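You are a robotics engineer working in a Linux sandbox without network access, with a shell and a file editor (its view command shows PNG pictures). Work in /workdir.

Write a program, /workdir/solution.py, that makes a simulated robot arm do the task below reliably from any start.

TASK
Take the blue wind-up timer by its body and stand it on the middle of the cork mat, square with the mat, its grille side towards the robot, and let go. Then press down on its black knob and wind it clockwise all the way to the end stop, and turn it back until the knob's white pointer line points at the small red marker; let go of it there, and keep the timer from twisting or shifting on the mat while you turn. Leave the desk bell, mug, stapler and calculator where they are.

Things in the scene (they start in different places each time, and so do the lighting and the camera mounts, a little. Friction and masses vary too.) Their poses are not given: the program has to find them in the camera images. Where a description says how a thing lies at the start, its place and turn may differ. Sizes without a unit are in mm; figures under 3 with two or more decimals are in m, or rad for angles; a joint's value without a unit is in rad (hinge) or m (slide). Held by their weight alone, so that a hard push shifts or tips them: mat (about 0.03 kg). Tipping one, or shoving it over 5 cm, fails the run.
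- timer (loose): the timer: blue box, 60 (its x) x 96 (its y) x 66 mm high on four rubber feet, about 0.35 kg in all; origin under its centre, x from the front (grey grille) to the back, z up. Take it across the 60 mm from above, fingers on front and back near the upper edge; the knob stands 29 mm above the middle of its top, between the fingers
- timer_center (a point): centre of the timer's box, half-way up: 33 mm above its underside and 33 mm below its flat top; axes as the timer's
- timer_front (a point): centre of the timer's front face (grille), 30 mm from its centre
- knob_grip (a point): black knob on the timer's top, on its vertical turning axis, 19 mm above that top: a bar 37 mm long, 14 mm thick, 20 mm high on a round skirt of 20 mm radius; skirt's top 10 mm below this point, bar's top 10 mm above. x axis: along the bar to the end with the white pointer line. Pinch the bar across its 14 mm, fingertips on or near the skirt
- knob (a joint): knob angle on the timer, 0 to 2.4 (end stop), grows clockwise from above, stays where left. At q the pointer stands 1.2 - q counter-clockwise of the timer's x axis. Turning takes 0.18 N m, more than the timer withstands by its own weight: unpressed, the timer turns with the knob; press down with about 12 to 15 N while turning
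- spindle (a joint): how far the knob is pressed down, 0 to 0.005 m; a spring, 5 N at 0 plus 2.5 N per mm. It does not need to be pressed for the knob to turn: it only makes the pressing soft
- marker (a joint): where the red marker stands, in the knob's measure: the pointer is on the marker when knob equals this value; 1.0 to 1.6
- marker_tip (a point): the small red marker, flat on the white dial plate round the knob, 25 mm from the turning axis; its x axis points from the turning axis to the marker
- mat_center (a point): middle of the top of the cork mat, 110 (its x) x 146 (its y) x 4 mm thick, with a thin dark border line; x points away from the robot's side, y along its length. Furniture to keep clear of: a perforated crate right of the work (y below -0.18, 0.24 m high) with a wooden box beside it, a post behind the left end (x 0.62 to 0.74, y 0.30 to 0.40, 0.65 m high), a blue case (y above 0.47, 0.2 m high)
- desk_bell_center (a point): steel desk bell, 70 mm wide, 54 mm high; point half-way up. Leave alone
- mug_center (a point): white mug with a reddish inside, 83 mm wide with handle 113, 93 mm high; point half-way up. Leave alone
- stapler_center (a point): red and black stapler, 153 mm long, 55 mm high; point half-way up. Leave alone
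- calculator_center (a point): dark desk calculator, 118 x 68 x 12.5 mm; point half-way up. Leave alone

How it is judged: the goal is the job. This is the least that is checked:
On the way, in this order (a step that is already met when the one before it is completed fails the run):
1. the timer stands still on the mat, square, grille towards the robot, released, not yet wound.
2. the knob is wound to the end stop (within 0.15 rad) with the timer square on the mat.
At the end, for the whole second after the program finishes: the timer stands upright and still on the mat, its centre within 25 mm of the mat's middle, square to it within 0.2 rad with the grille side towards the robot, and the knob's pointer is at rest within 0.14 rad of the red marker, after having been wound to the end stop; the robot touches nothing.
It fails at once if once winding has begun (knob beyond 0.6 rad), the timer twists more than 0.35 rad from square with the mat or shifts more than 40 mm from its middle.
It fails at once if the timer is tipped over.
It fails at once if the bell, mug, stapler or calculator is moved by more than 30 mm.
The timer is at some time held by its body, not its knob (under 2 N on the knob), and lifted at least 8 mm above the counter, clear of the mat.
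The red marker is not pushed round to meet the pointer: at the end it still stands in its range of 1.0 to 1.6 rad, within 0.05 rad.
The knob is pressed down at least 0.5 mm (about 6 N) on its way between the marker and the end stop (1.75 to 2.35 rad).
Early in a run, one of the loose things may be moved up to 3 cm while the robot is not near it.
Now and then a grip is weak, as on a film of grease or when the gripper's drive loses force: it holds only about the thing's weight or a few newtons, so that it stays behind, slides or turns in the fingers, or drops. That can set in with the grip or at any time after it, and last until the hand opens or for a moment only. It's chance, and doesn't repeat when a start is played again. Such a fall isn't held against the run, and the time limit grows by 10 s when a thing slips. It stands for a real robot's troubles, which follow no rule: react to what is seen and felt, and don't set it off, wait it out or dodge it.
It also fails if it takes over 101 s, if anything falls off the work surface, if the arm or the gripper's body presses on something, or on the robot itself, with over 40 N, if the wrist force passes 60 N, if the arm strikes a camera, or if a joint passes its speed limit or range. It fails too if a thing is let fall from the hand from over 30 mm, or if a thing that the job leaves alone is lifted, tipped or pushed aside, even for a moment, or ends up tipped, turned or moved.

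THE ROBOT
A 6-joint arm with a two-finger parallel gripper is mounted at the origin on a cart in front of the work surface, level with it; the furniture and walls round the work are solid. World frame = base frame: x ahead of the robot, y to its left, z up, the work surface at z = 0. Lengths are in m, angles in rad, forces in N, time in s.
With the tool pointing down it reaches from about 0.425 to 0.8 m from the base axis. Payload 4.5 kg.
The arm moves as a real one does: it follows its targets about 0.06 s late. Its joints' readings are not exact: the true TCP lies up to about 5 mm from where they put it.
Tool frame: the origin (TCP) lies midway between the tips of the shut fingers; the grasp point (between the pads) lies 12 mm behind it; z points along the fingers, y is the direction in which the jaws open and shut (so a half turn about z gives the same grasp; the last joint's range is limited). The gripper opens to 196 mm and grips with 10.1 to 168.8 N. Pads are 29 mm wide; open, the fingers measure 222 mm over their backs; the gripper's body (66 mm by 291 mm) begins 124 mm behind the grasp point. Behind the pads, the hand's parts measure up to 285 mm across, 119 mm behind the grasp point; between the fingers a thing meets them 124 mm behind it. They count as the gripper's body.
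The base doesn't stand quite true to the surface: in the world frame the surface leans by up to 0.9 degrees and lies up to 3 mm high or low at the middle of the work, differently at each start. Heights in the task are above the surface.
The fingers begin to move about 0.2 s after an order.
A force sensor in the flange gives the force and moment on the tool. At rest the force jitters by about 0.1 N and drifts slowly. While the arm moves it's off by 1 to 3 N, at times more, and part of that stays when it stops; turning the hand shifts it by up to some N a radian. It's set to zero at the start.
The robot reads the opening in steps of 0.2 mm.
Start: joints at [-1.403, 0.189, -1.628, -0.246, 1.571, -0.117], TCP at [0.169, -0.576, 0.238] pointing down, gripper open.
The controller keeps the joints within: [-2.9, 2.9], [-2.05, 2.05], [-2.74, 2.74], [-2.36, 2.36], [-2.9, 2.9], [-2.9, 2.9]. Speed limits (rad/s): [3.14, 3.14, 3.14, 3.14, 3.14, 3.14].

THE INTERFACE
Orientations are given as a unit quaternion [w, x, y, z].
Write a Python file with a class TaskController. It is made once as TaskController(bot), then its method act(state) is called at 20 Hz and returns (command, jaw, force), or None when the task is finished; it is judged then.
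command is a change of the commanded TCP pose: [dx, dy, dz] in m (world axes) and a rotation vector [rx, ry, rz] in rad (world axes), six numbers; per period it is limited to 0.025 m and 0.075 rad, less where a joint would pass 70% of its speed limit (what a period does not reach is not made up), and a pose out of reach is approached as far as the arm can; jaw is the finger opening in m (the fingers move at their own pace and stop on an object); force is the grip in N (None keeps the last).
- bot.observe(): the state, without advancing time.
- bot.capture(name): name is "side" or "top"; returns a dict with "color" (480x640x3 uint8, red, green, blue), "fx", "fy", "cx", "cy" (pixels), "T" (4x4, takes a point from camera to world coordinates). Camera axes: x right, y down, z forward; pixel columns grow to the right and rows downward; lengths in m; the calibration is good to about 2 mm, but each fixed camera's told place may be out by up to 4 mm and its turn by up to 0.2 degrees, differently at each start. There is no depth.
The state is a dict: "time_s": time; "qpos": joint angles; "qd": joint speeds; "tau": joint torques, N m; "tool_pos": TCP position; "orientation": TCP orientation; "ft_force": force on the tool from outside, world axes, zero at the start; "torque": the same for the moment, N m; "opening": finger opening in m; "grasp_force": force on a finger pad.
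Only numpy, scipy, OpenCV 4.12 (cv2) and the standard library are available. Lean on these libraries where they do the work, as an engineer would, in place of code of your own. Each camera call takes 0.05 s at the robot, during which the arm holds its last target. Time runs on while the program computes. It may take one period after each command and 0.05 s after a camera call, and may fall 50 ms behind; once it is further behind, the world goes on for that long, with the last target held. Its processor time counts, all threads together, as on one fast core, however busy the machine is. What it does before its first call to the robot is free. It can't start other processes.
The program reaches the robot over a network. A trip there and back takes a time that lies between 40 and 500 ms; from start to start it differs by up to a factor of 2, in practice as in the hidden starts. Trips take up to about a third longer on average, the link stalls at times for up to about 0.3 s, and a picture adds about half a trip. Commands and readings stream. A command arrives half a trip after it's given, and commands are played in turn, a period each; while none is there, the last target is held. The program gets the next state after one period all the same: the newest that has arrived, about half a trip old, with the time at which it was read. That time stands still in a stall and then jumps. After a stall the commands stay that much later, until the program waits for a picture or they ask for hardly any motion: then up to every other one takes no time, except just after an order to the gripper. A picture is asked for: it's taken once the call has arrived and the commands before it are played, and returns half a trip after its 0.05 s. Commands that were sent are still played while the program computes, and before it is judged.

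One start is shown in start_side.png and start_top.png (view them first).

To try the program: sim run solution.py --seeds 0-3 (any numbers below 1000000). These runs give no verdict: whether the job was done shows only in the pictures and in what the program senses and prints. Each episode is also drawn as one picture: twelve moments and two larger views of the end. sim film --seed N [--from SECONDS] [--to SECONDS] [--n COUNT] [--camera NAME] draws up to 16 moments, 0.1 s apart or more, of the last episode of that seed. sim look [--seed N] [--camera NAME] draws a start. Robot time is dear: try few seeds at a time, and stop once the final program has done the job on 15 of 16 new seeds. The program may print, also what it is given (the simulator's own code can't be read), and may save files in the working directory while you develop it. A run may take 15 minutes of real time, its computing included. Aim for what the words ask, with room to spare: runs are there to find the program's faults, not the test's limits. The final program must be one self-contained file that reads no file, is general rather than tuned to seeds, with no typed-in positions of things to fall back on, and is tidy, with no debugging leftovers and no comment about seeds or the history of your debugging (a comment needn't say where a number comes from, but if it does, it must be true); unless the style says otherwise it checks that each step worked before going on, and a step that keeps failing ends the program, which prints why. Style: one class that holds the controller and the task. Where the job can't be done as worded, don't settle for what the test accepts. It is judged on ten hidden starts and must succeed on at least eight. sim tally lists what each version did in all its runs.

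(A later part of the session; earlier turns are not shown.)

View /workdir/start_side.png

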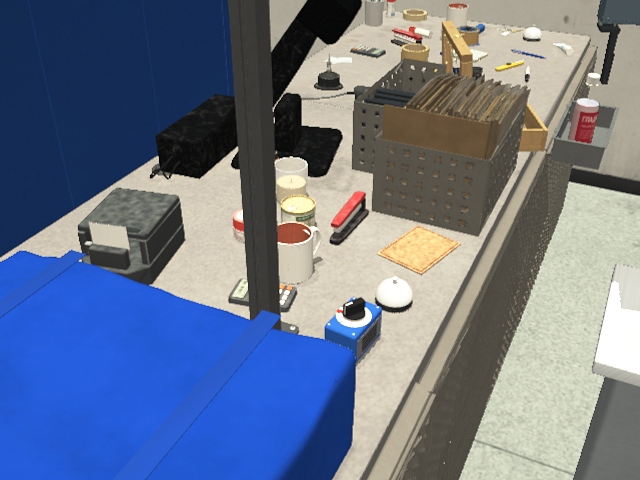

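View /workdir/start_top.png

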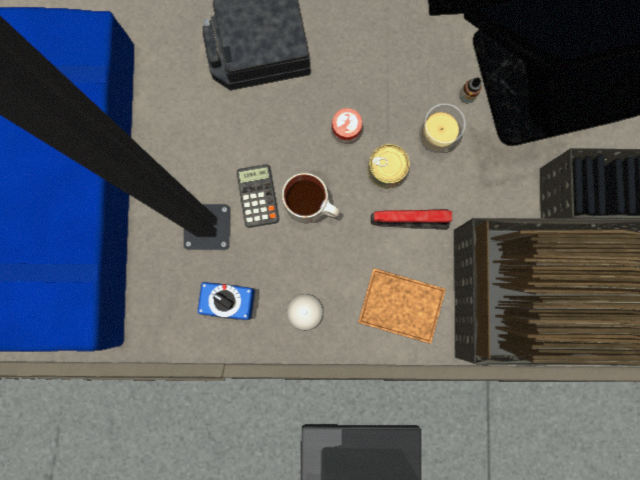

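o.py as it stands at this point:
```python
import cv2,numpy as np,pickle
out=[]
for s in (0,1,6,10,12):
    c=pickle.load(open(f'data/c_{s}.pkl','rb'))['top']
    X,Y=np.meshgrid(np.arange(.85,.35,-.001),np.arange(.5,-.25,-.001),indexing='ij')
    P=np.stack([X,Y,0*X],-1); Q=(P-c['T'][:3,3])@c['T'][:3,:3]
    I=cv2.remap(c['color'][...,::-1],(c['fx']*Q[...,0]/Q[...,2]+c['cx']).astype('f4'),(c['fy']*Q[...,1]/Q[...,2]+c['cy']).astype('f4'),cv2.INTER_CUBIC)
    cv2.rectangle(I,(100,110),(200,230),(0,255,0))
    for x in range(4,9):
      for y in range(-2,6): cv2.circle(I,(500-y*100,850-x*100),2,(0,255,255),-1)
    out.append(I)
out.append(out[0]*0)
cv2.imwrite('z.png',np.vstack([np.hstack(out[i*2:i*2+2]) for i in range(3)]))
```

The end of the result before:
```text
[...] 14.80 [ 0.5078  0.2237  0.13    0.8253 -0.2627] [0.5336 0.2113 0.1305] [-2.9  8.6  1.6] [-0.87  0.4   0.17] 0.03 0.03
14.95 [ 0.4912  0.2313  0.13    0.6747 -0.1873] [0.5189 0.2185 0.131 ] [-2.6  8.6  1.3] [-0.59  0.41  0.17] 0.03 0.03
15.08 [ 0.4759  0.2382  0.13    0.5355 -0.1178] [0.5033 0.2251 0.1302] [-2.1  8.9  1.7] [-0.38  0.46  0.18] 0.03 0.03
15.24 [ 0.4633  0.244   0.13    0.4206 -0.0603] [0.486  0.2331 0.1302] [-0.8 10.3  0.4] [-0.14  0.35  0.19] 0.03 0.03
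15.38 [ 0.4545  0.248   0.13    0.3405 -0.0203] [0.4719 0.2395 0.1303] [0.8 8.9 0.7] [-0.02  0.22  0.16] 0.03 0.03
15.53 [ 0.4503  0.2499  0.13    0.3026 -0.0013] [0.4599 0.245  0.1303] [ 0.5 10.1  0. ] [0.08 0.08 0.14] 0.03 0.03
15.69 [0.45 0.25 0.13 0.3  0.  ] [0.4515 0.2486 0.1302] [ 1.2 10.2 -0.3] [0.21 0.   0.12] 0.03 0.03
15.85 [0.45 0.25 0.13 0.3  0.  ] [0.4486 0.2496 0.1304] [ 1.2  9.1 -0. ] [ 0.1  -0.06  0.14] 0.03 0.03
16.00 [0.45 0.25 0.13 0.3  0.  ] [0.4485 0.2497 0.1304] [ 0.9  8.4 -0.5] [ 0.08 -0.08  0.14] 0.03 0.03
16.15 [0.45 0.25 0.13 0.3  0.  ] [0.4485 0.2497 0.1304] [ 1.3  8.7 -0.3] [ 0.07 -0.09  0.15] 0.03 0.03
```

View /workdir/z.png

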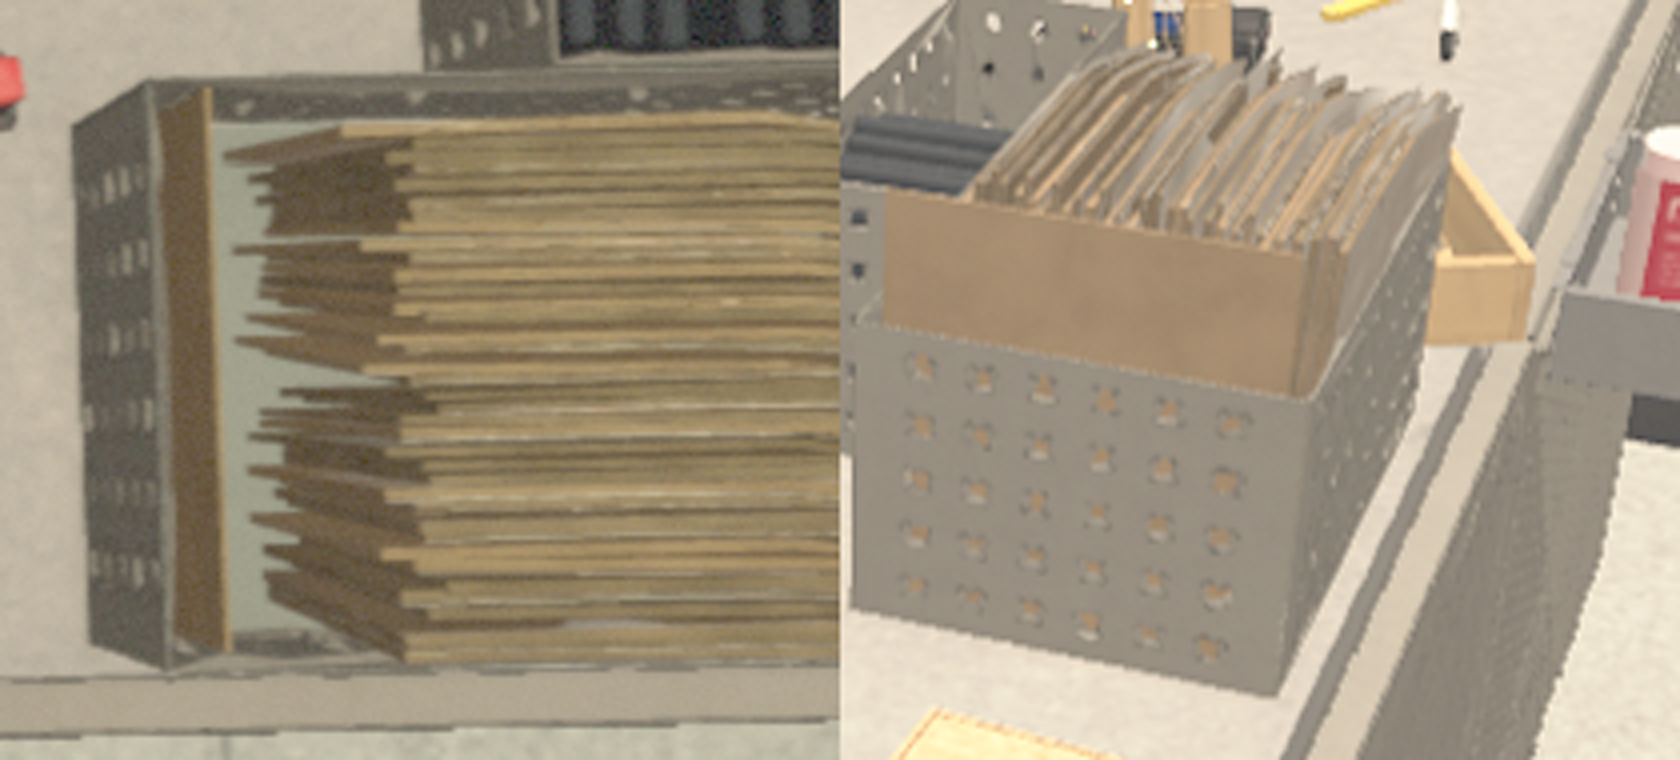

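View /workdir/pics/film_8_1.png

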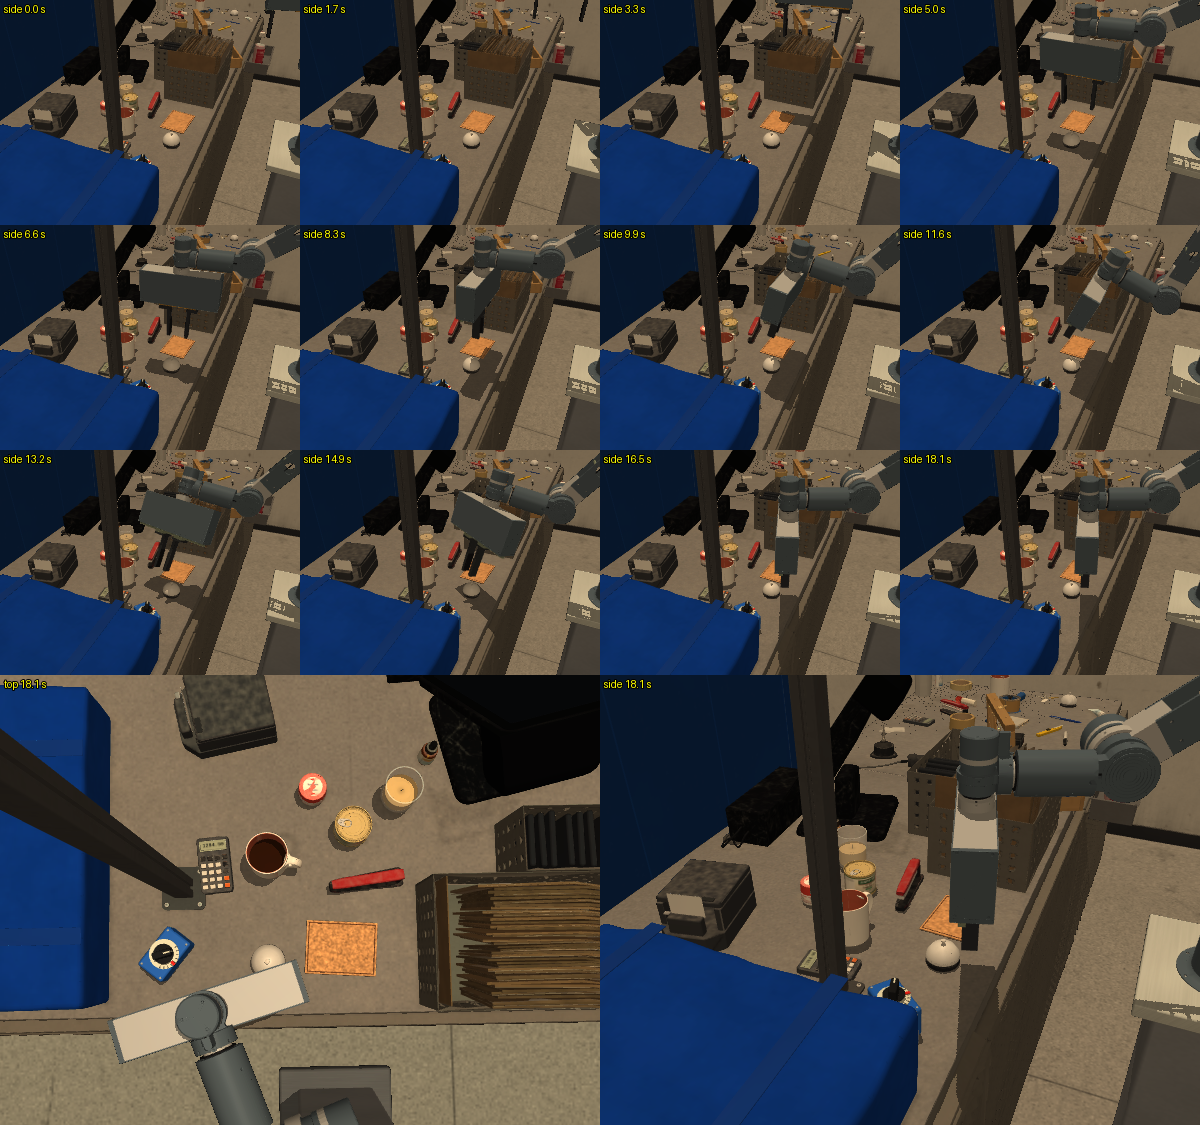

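```bash
cd /workdir; cat > t.py <<'E'
import pickle,numpy as np,cv2
from scipy.spatial.transform import Rotation as R
np.set_printoptions(precision=4,suppress=True,linewidth=160)
c=pickle.load(open('data/c_1.pkl','rb'))
def tri(a,b):
    A=0;B=0
    for n,(u,v) in (('top',a),('side',b)):
        k=c[n];d=k['T'][:3,:3]@[(u-k['cx'])/k['fx'],(v-k['cy'])/k['fy'],1];d/=np.linalg.norm(d)
        M=np.eye(3)-np.outer(d,d);A=A+M;B=B+M@k['T'][:3,3]
    return np.linalg.solve(A,B)
T=lambda u,v:(430+u/4-.4,190+v/4-.4);S=lambda u,v:(350+(u-840)/4-.4,60+v/4-.4)
print('rim near',tri(T(166,668),S(1308,400)),'far',tri(T(150,80),S(852,322)))
print('card',tri(T(228,650),S(1305,255)),tri(T(208,88),S(885,193)))
print('foot',tri(T(90,643),S(1277,695)))
print('case',tri((112,345),(340,366)))
print('hand',tri((136,413),(1020-640,670-480)),tri((117,369),(1068-640,668-480)))
l,p=pickle.load(open('data/explore.pkl','rb'))
out=[]
for i in (1,4,2):
  st,k,_=p[i]; O=R.from_quat(st['orientation'],scalar_first=True)
  X,Y=np.meshgrid(np.arange(.05,-.05,-.00025),np.arange(-.17,.17,.00025),indexing='ij')
  P=O.apply(np.stack([X,Y,0*X-.255],-1).reshape(-1,3)).reshape(*X.shape,3)+st['tool_pos']
  Q=(P-k['T'][:3,3])@k['T'][:3,:3]
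  I=cv2.remap(k['color'][...,::-1],(k['fx']*Q[...,0]/Q[...,2]+k['cx']).astype('f4'),(k['fy']*Q[...,1]/Q[...,2]+k['cy']).astype('f4'),cv2.INTER_CUBIC)
  cv2.rectangle(I,(680-582,200-132),(680+582,200+132),(0,0,255));out.append(I)
cv2.imwrite('z.png',np.vstack(out))
cv2.imwrite('z2.png',np.hstack([cv2.resize(p[i][2]['color'][y:y+130,x:x+130,::-1],None,fx=5,fy=5,interpolation=cv2.INTER_CUBIC) for i,x,y in((0,320,140),(3,300,150))]))
E
python3 t.py
```

View /workdir/z.png

View /workdir/z2.png

```bash
cd /workdir; for s in $(seq 16 79); do f=$(sim look --seed $s --camera top | cut -d' ' -f2); mv $f data/top_$s.png; done; python3 -c "
import cv2,numpy as np
I=[cv2.resize(cv2.imread(f'data/top_{s}.png')[150:390,110:490],None,fx=.66,fy=.66,interpolation=cv2.INTER_AREA) for s in range(16,64)]
cv2.imwrite(f'm_top.png',np.vstack([np.hstack(I[i*6:i*6+6]) for i in range(8)]))
"
```

View /workdir/m_top.png

```text
rim near [ 0.4274 -0.1231  0.189 ] far [ 0.6706 -0.1255  0.1834]
card [ 0.4403 -0.1321  0.2612] [ 0.6584 -0.1332  0.2555]
foot [ 0.4231 -0.1248  0.0125]
case [0.4566 0.4742 0.1454]
hand [0.4108 0.3829 0.3903] [0.4111 0.3892 0.3975]
```

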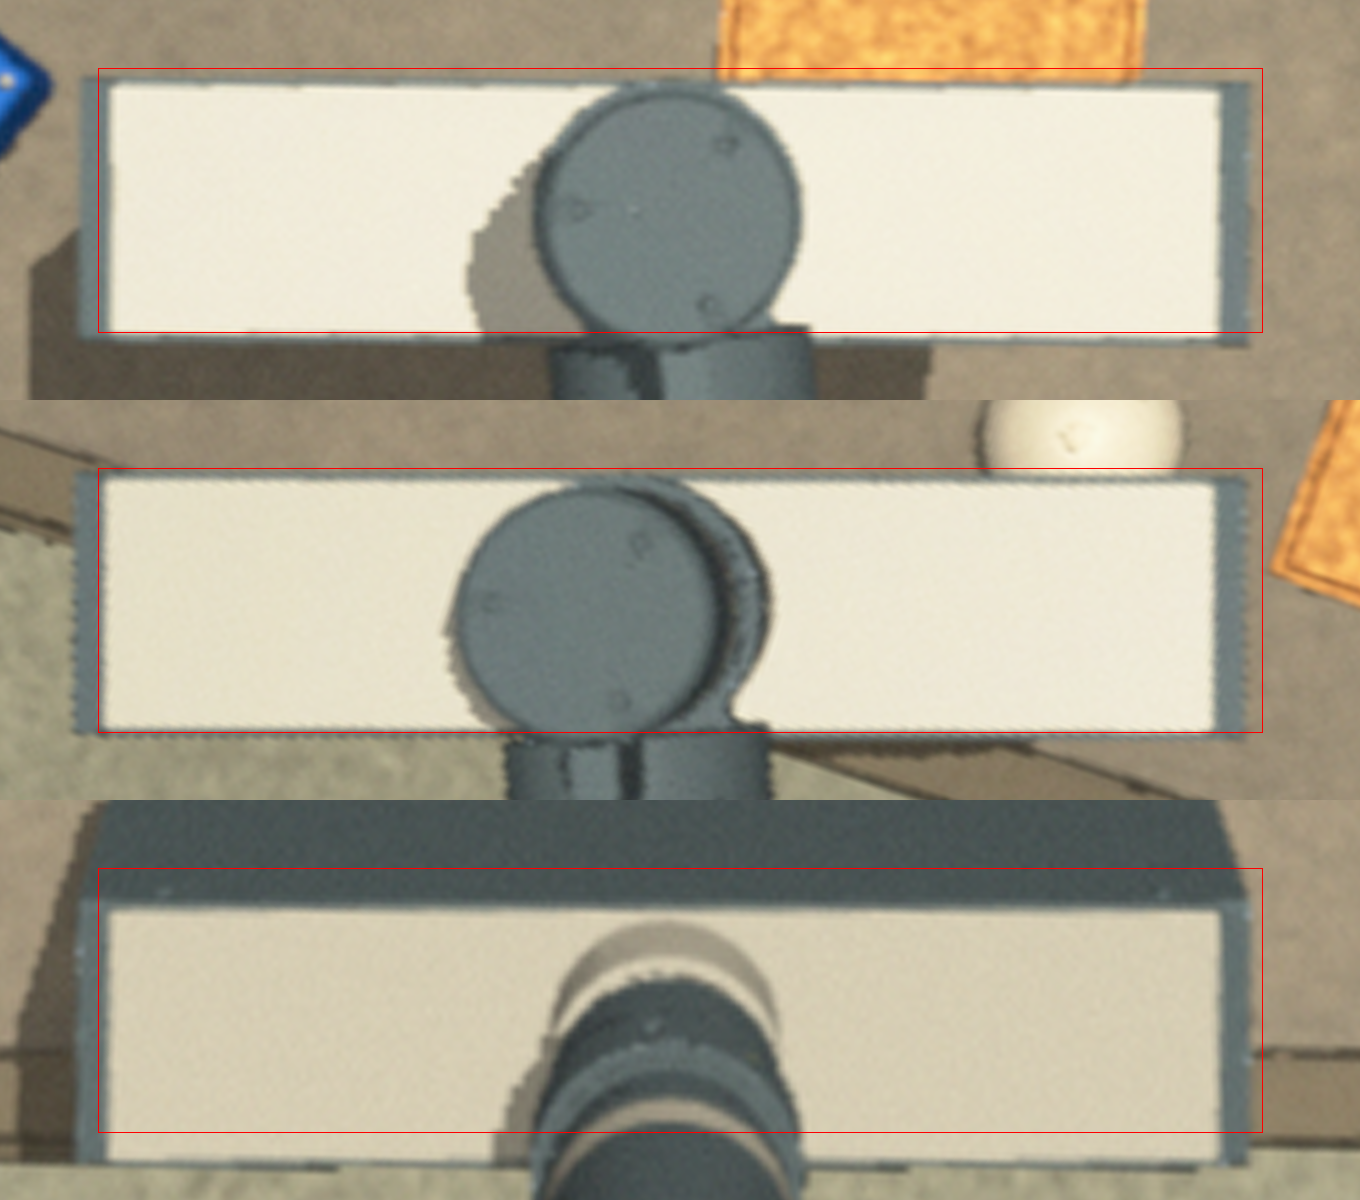

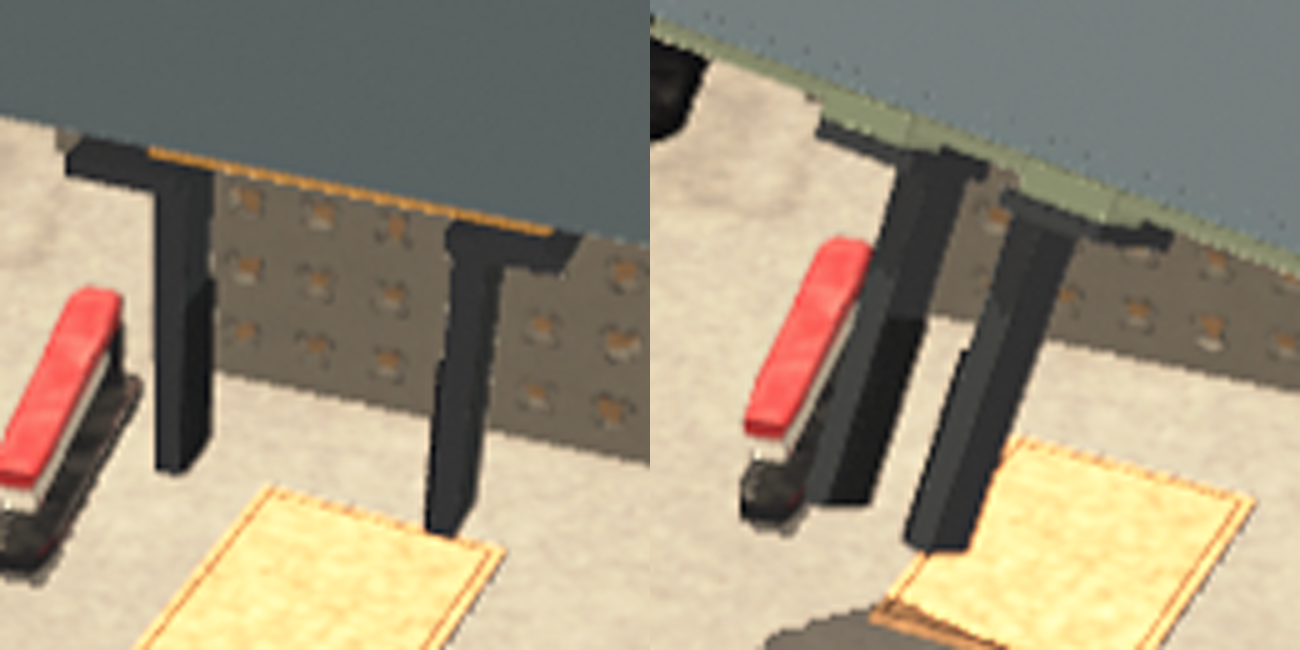

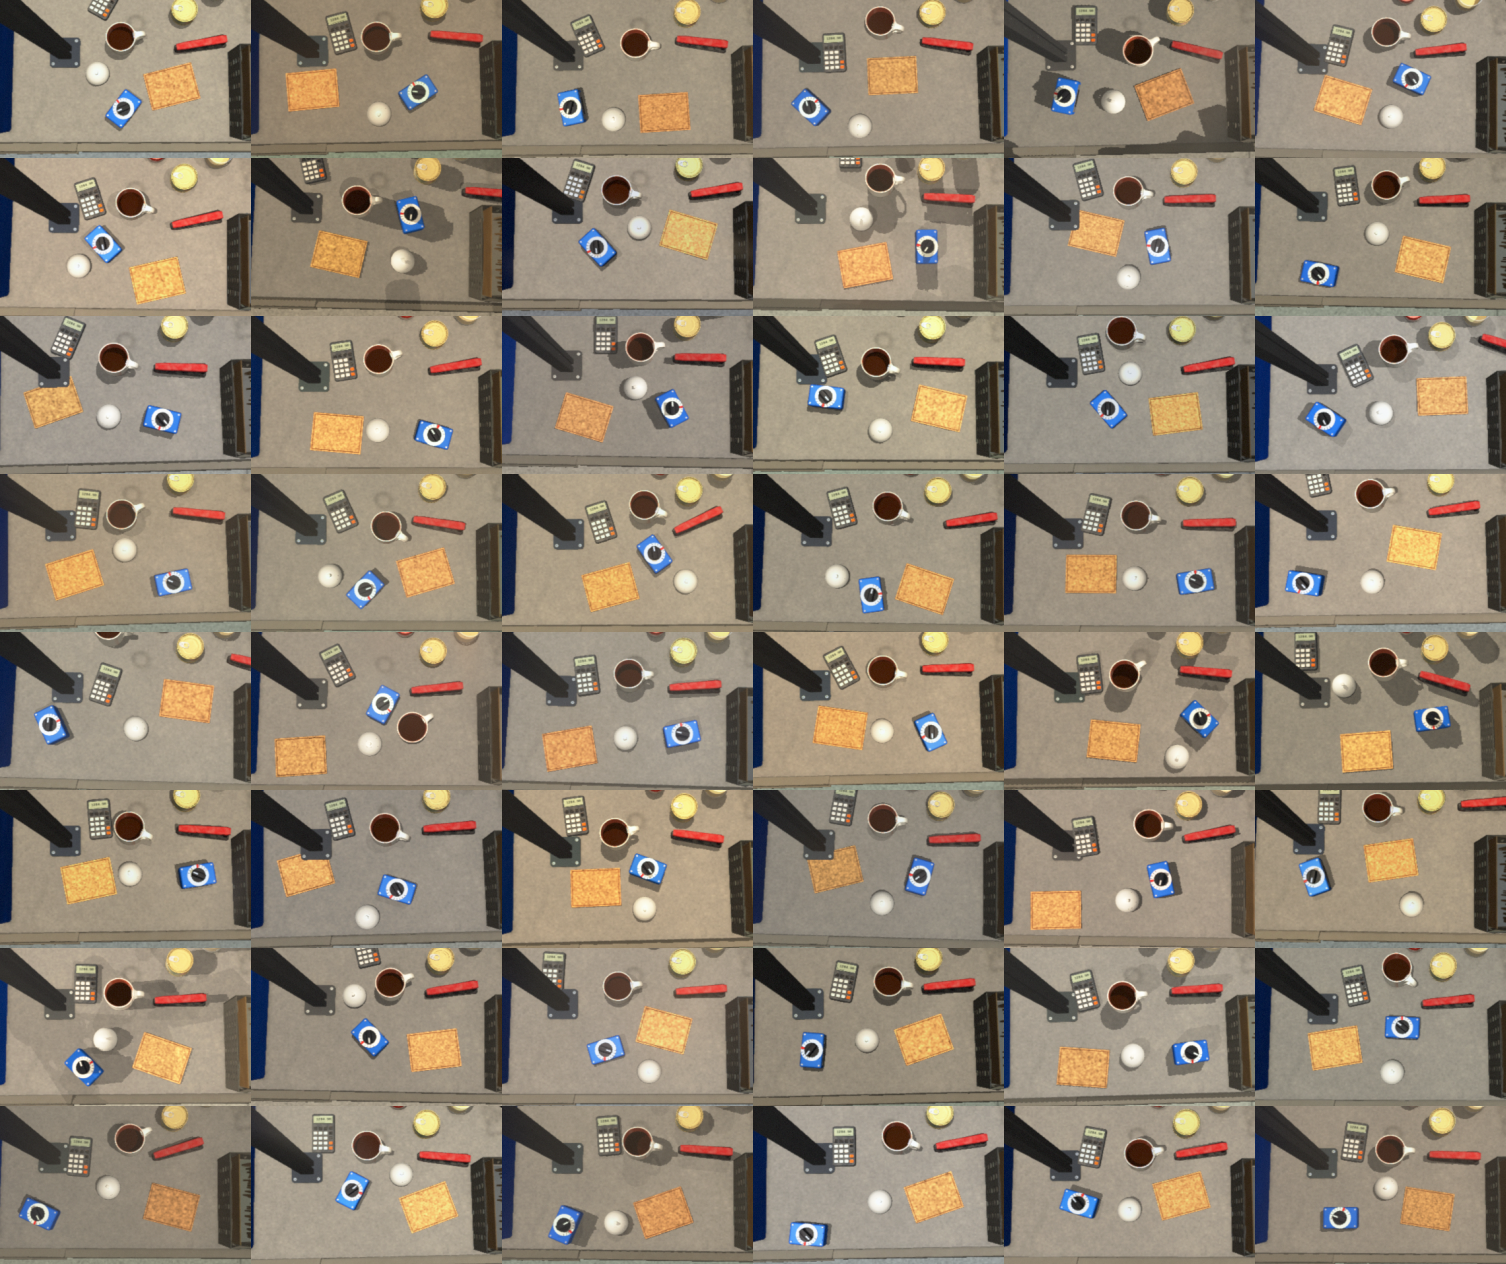

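```bash
cd /workdir; cat > b.py <<'E'
import pickle,numpy as np,cv2,itertools
B=[[(.656,.331,0),(.696,.371,1.0)],[(.42,-.56,0),(.675,-.127,.18)],[(.435,-.55,0),(.66,-.135,.25)],[(.44,.485,0),(1.02,.95,.18)]]
out=[]
for s in (0,6):
  row=[]
  for n in ('top','side'):
    k=pickle.load(open(f'data/c_{s}.pkl','rb'))[n]
    I=cv2.resize((255*(k['color'][...,::-1]/255.)**.7).astype('u1'),None,fx=1.5,fy=1.5,interpolation=cv2.INTER_CUBIC)
    for b in B:
        C=list(itertools.product((0,1),repeat=3));P=np.array([[b[c[i]][i] for i in range(3)] for c in C])
        Q=(P-k['T'][:3,3])@k['T'][:3,:3];U=(np.c_[k['fx']*Q[:,0]/Q[:,2]+k['cx'],k['fy']*Q[:,1]/Q[:,2]+k['cy']]*1.5+.25).round().astype(int)
        for i in range(8):
            for j in range(i):
                if np.abs(np.subtract(C[i],C[j])).sum()==1: cv2.line(I,U[i],U[j],(0,255,0))
    row.append(I)
  out.append(np.hstack(row))
cv2.imwrite('z.png',np.vstack(out))
E
python3 b.py
```

View /workdir/z.png

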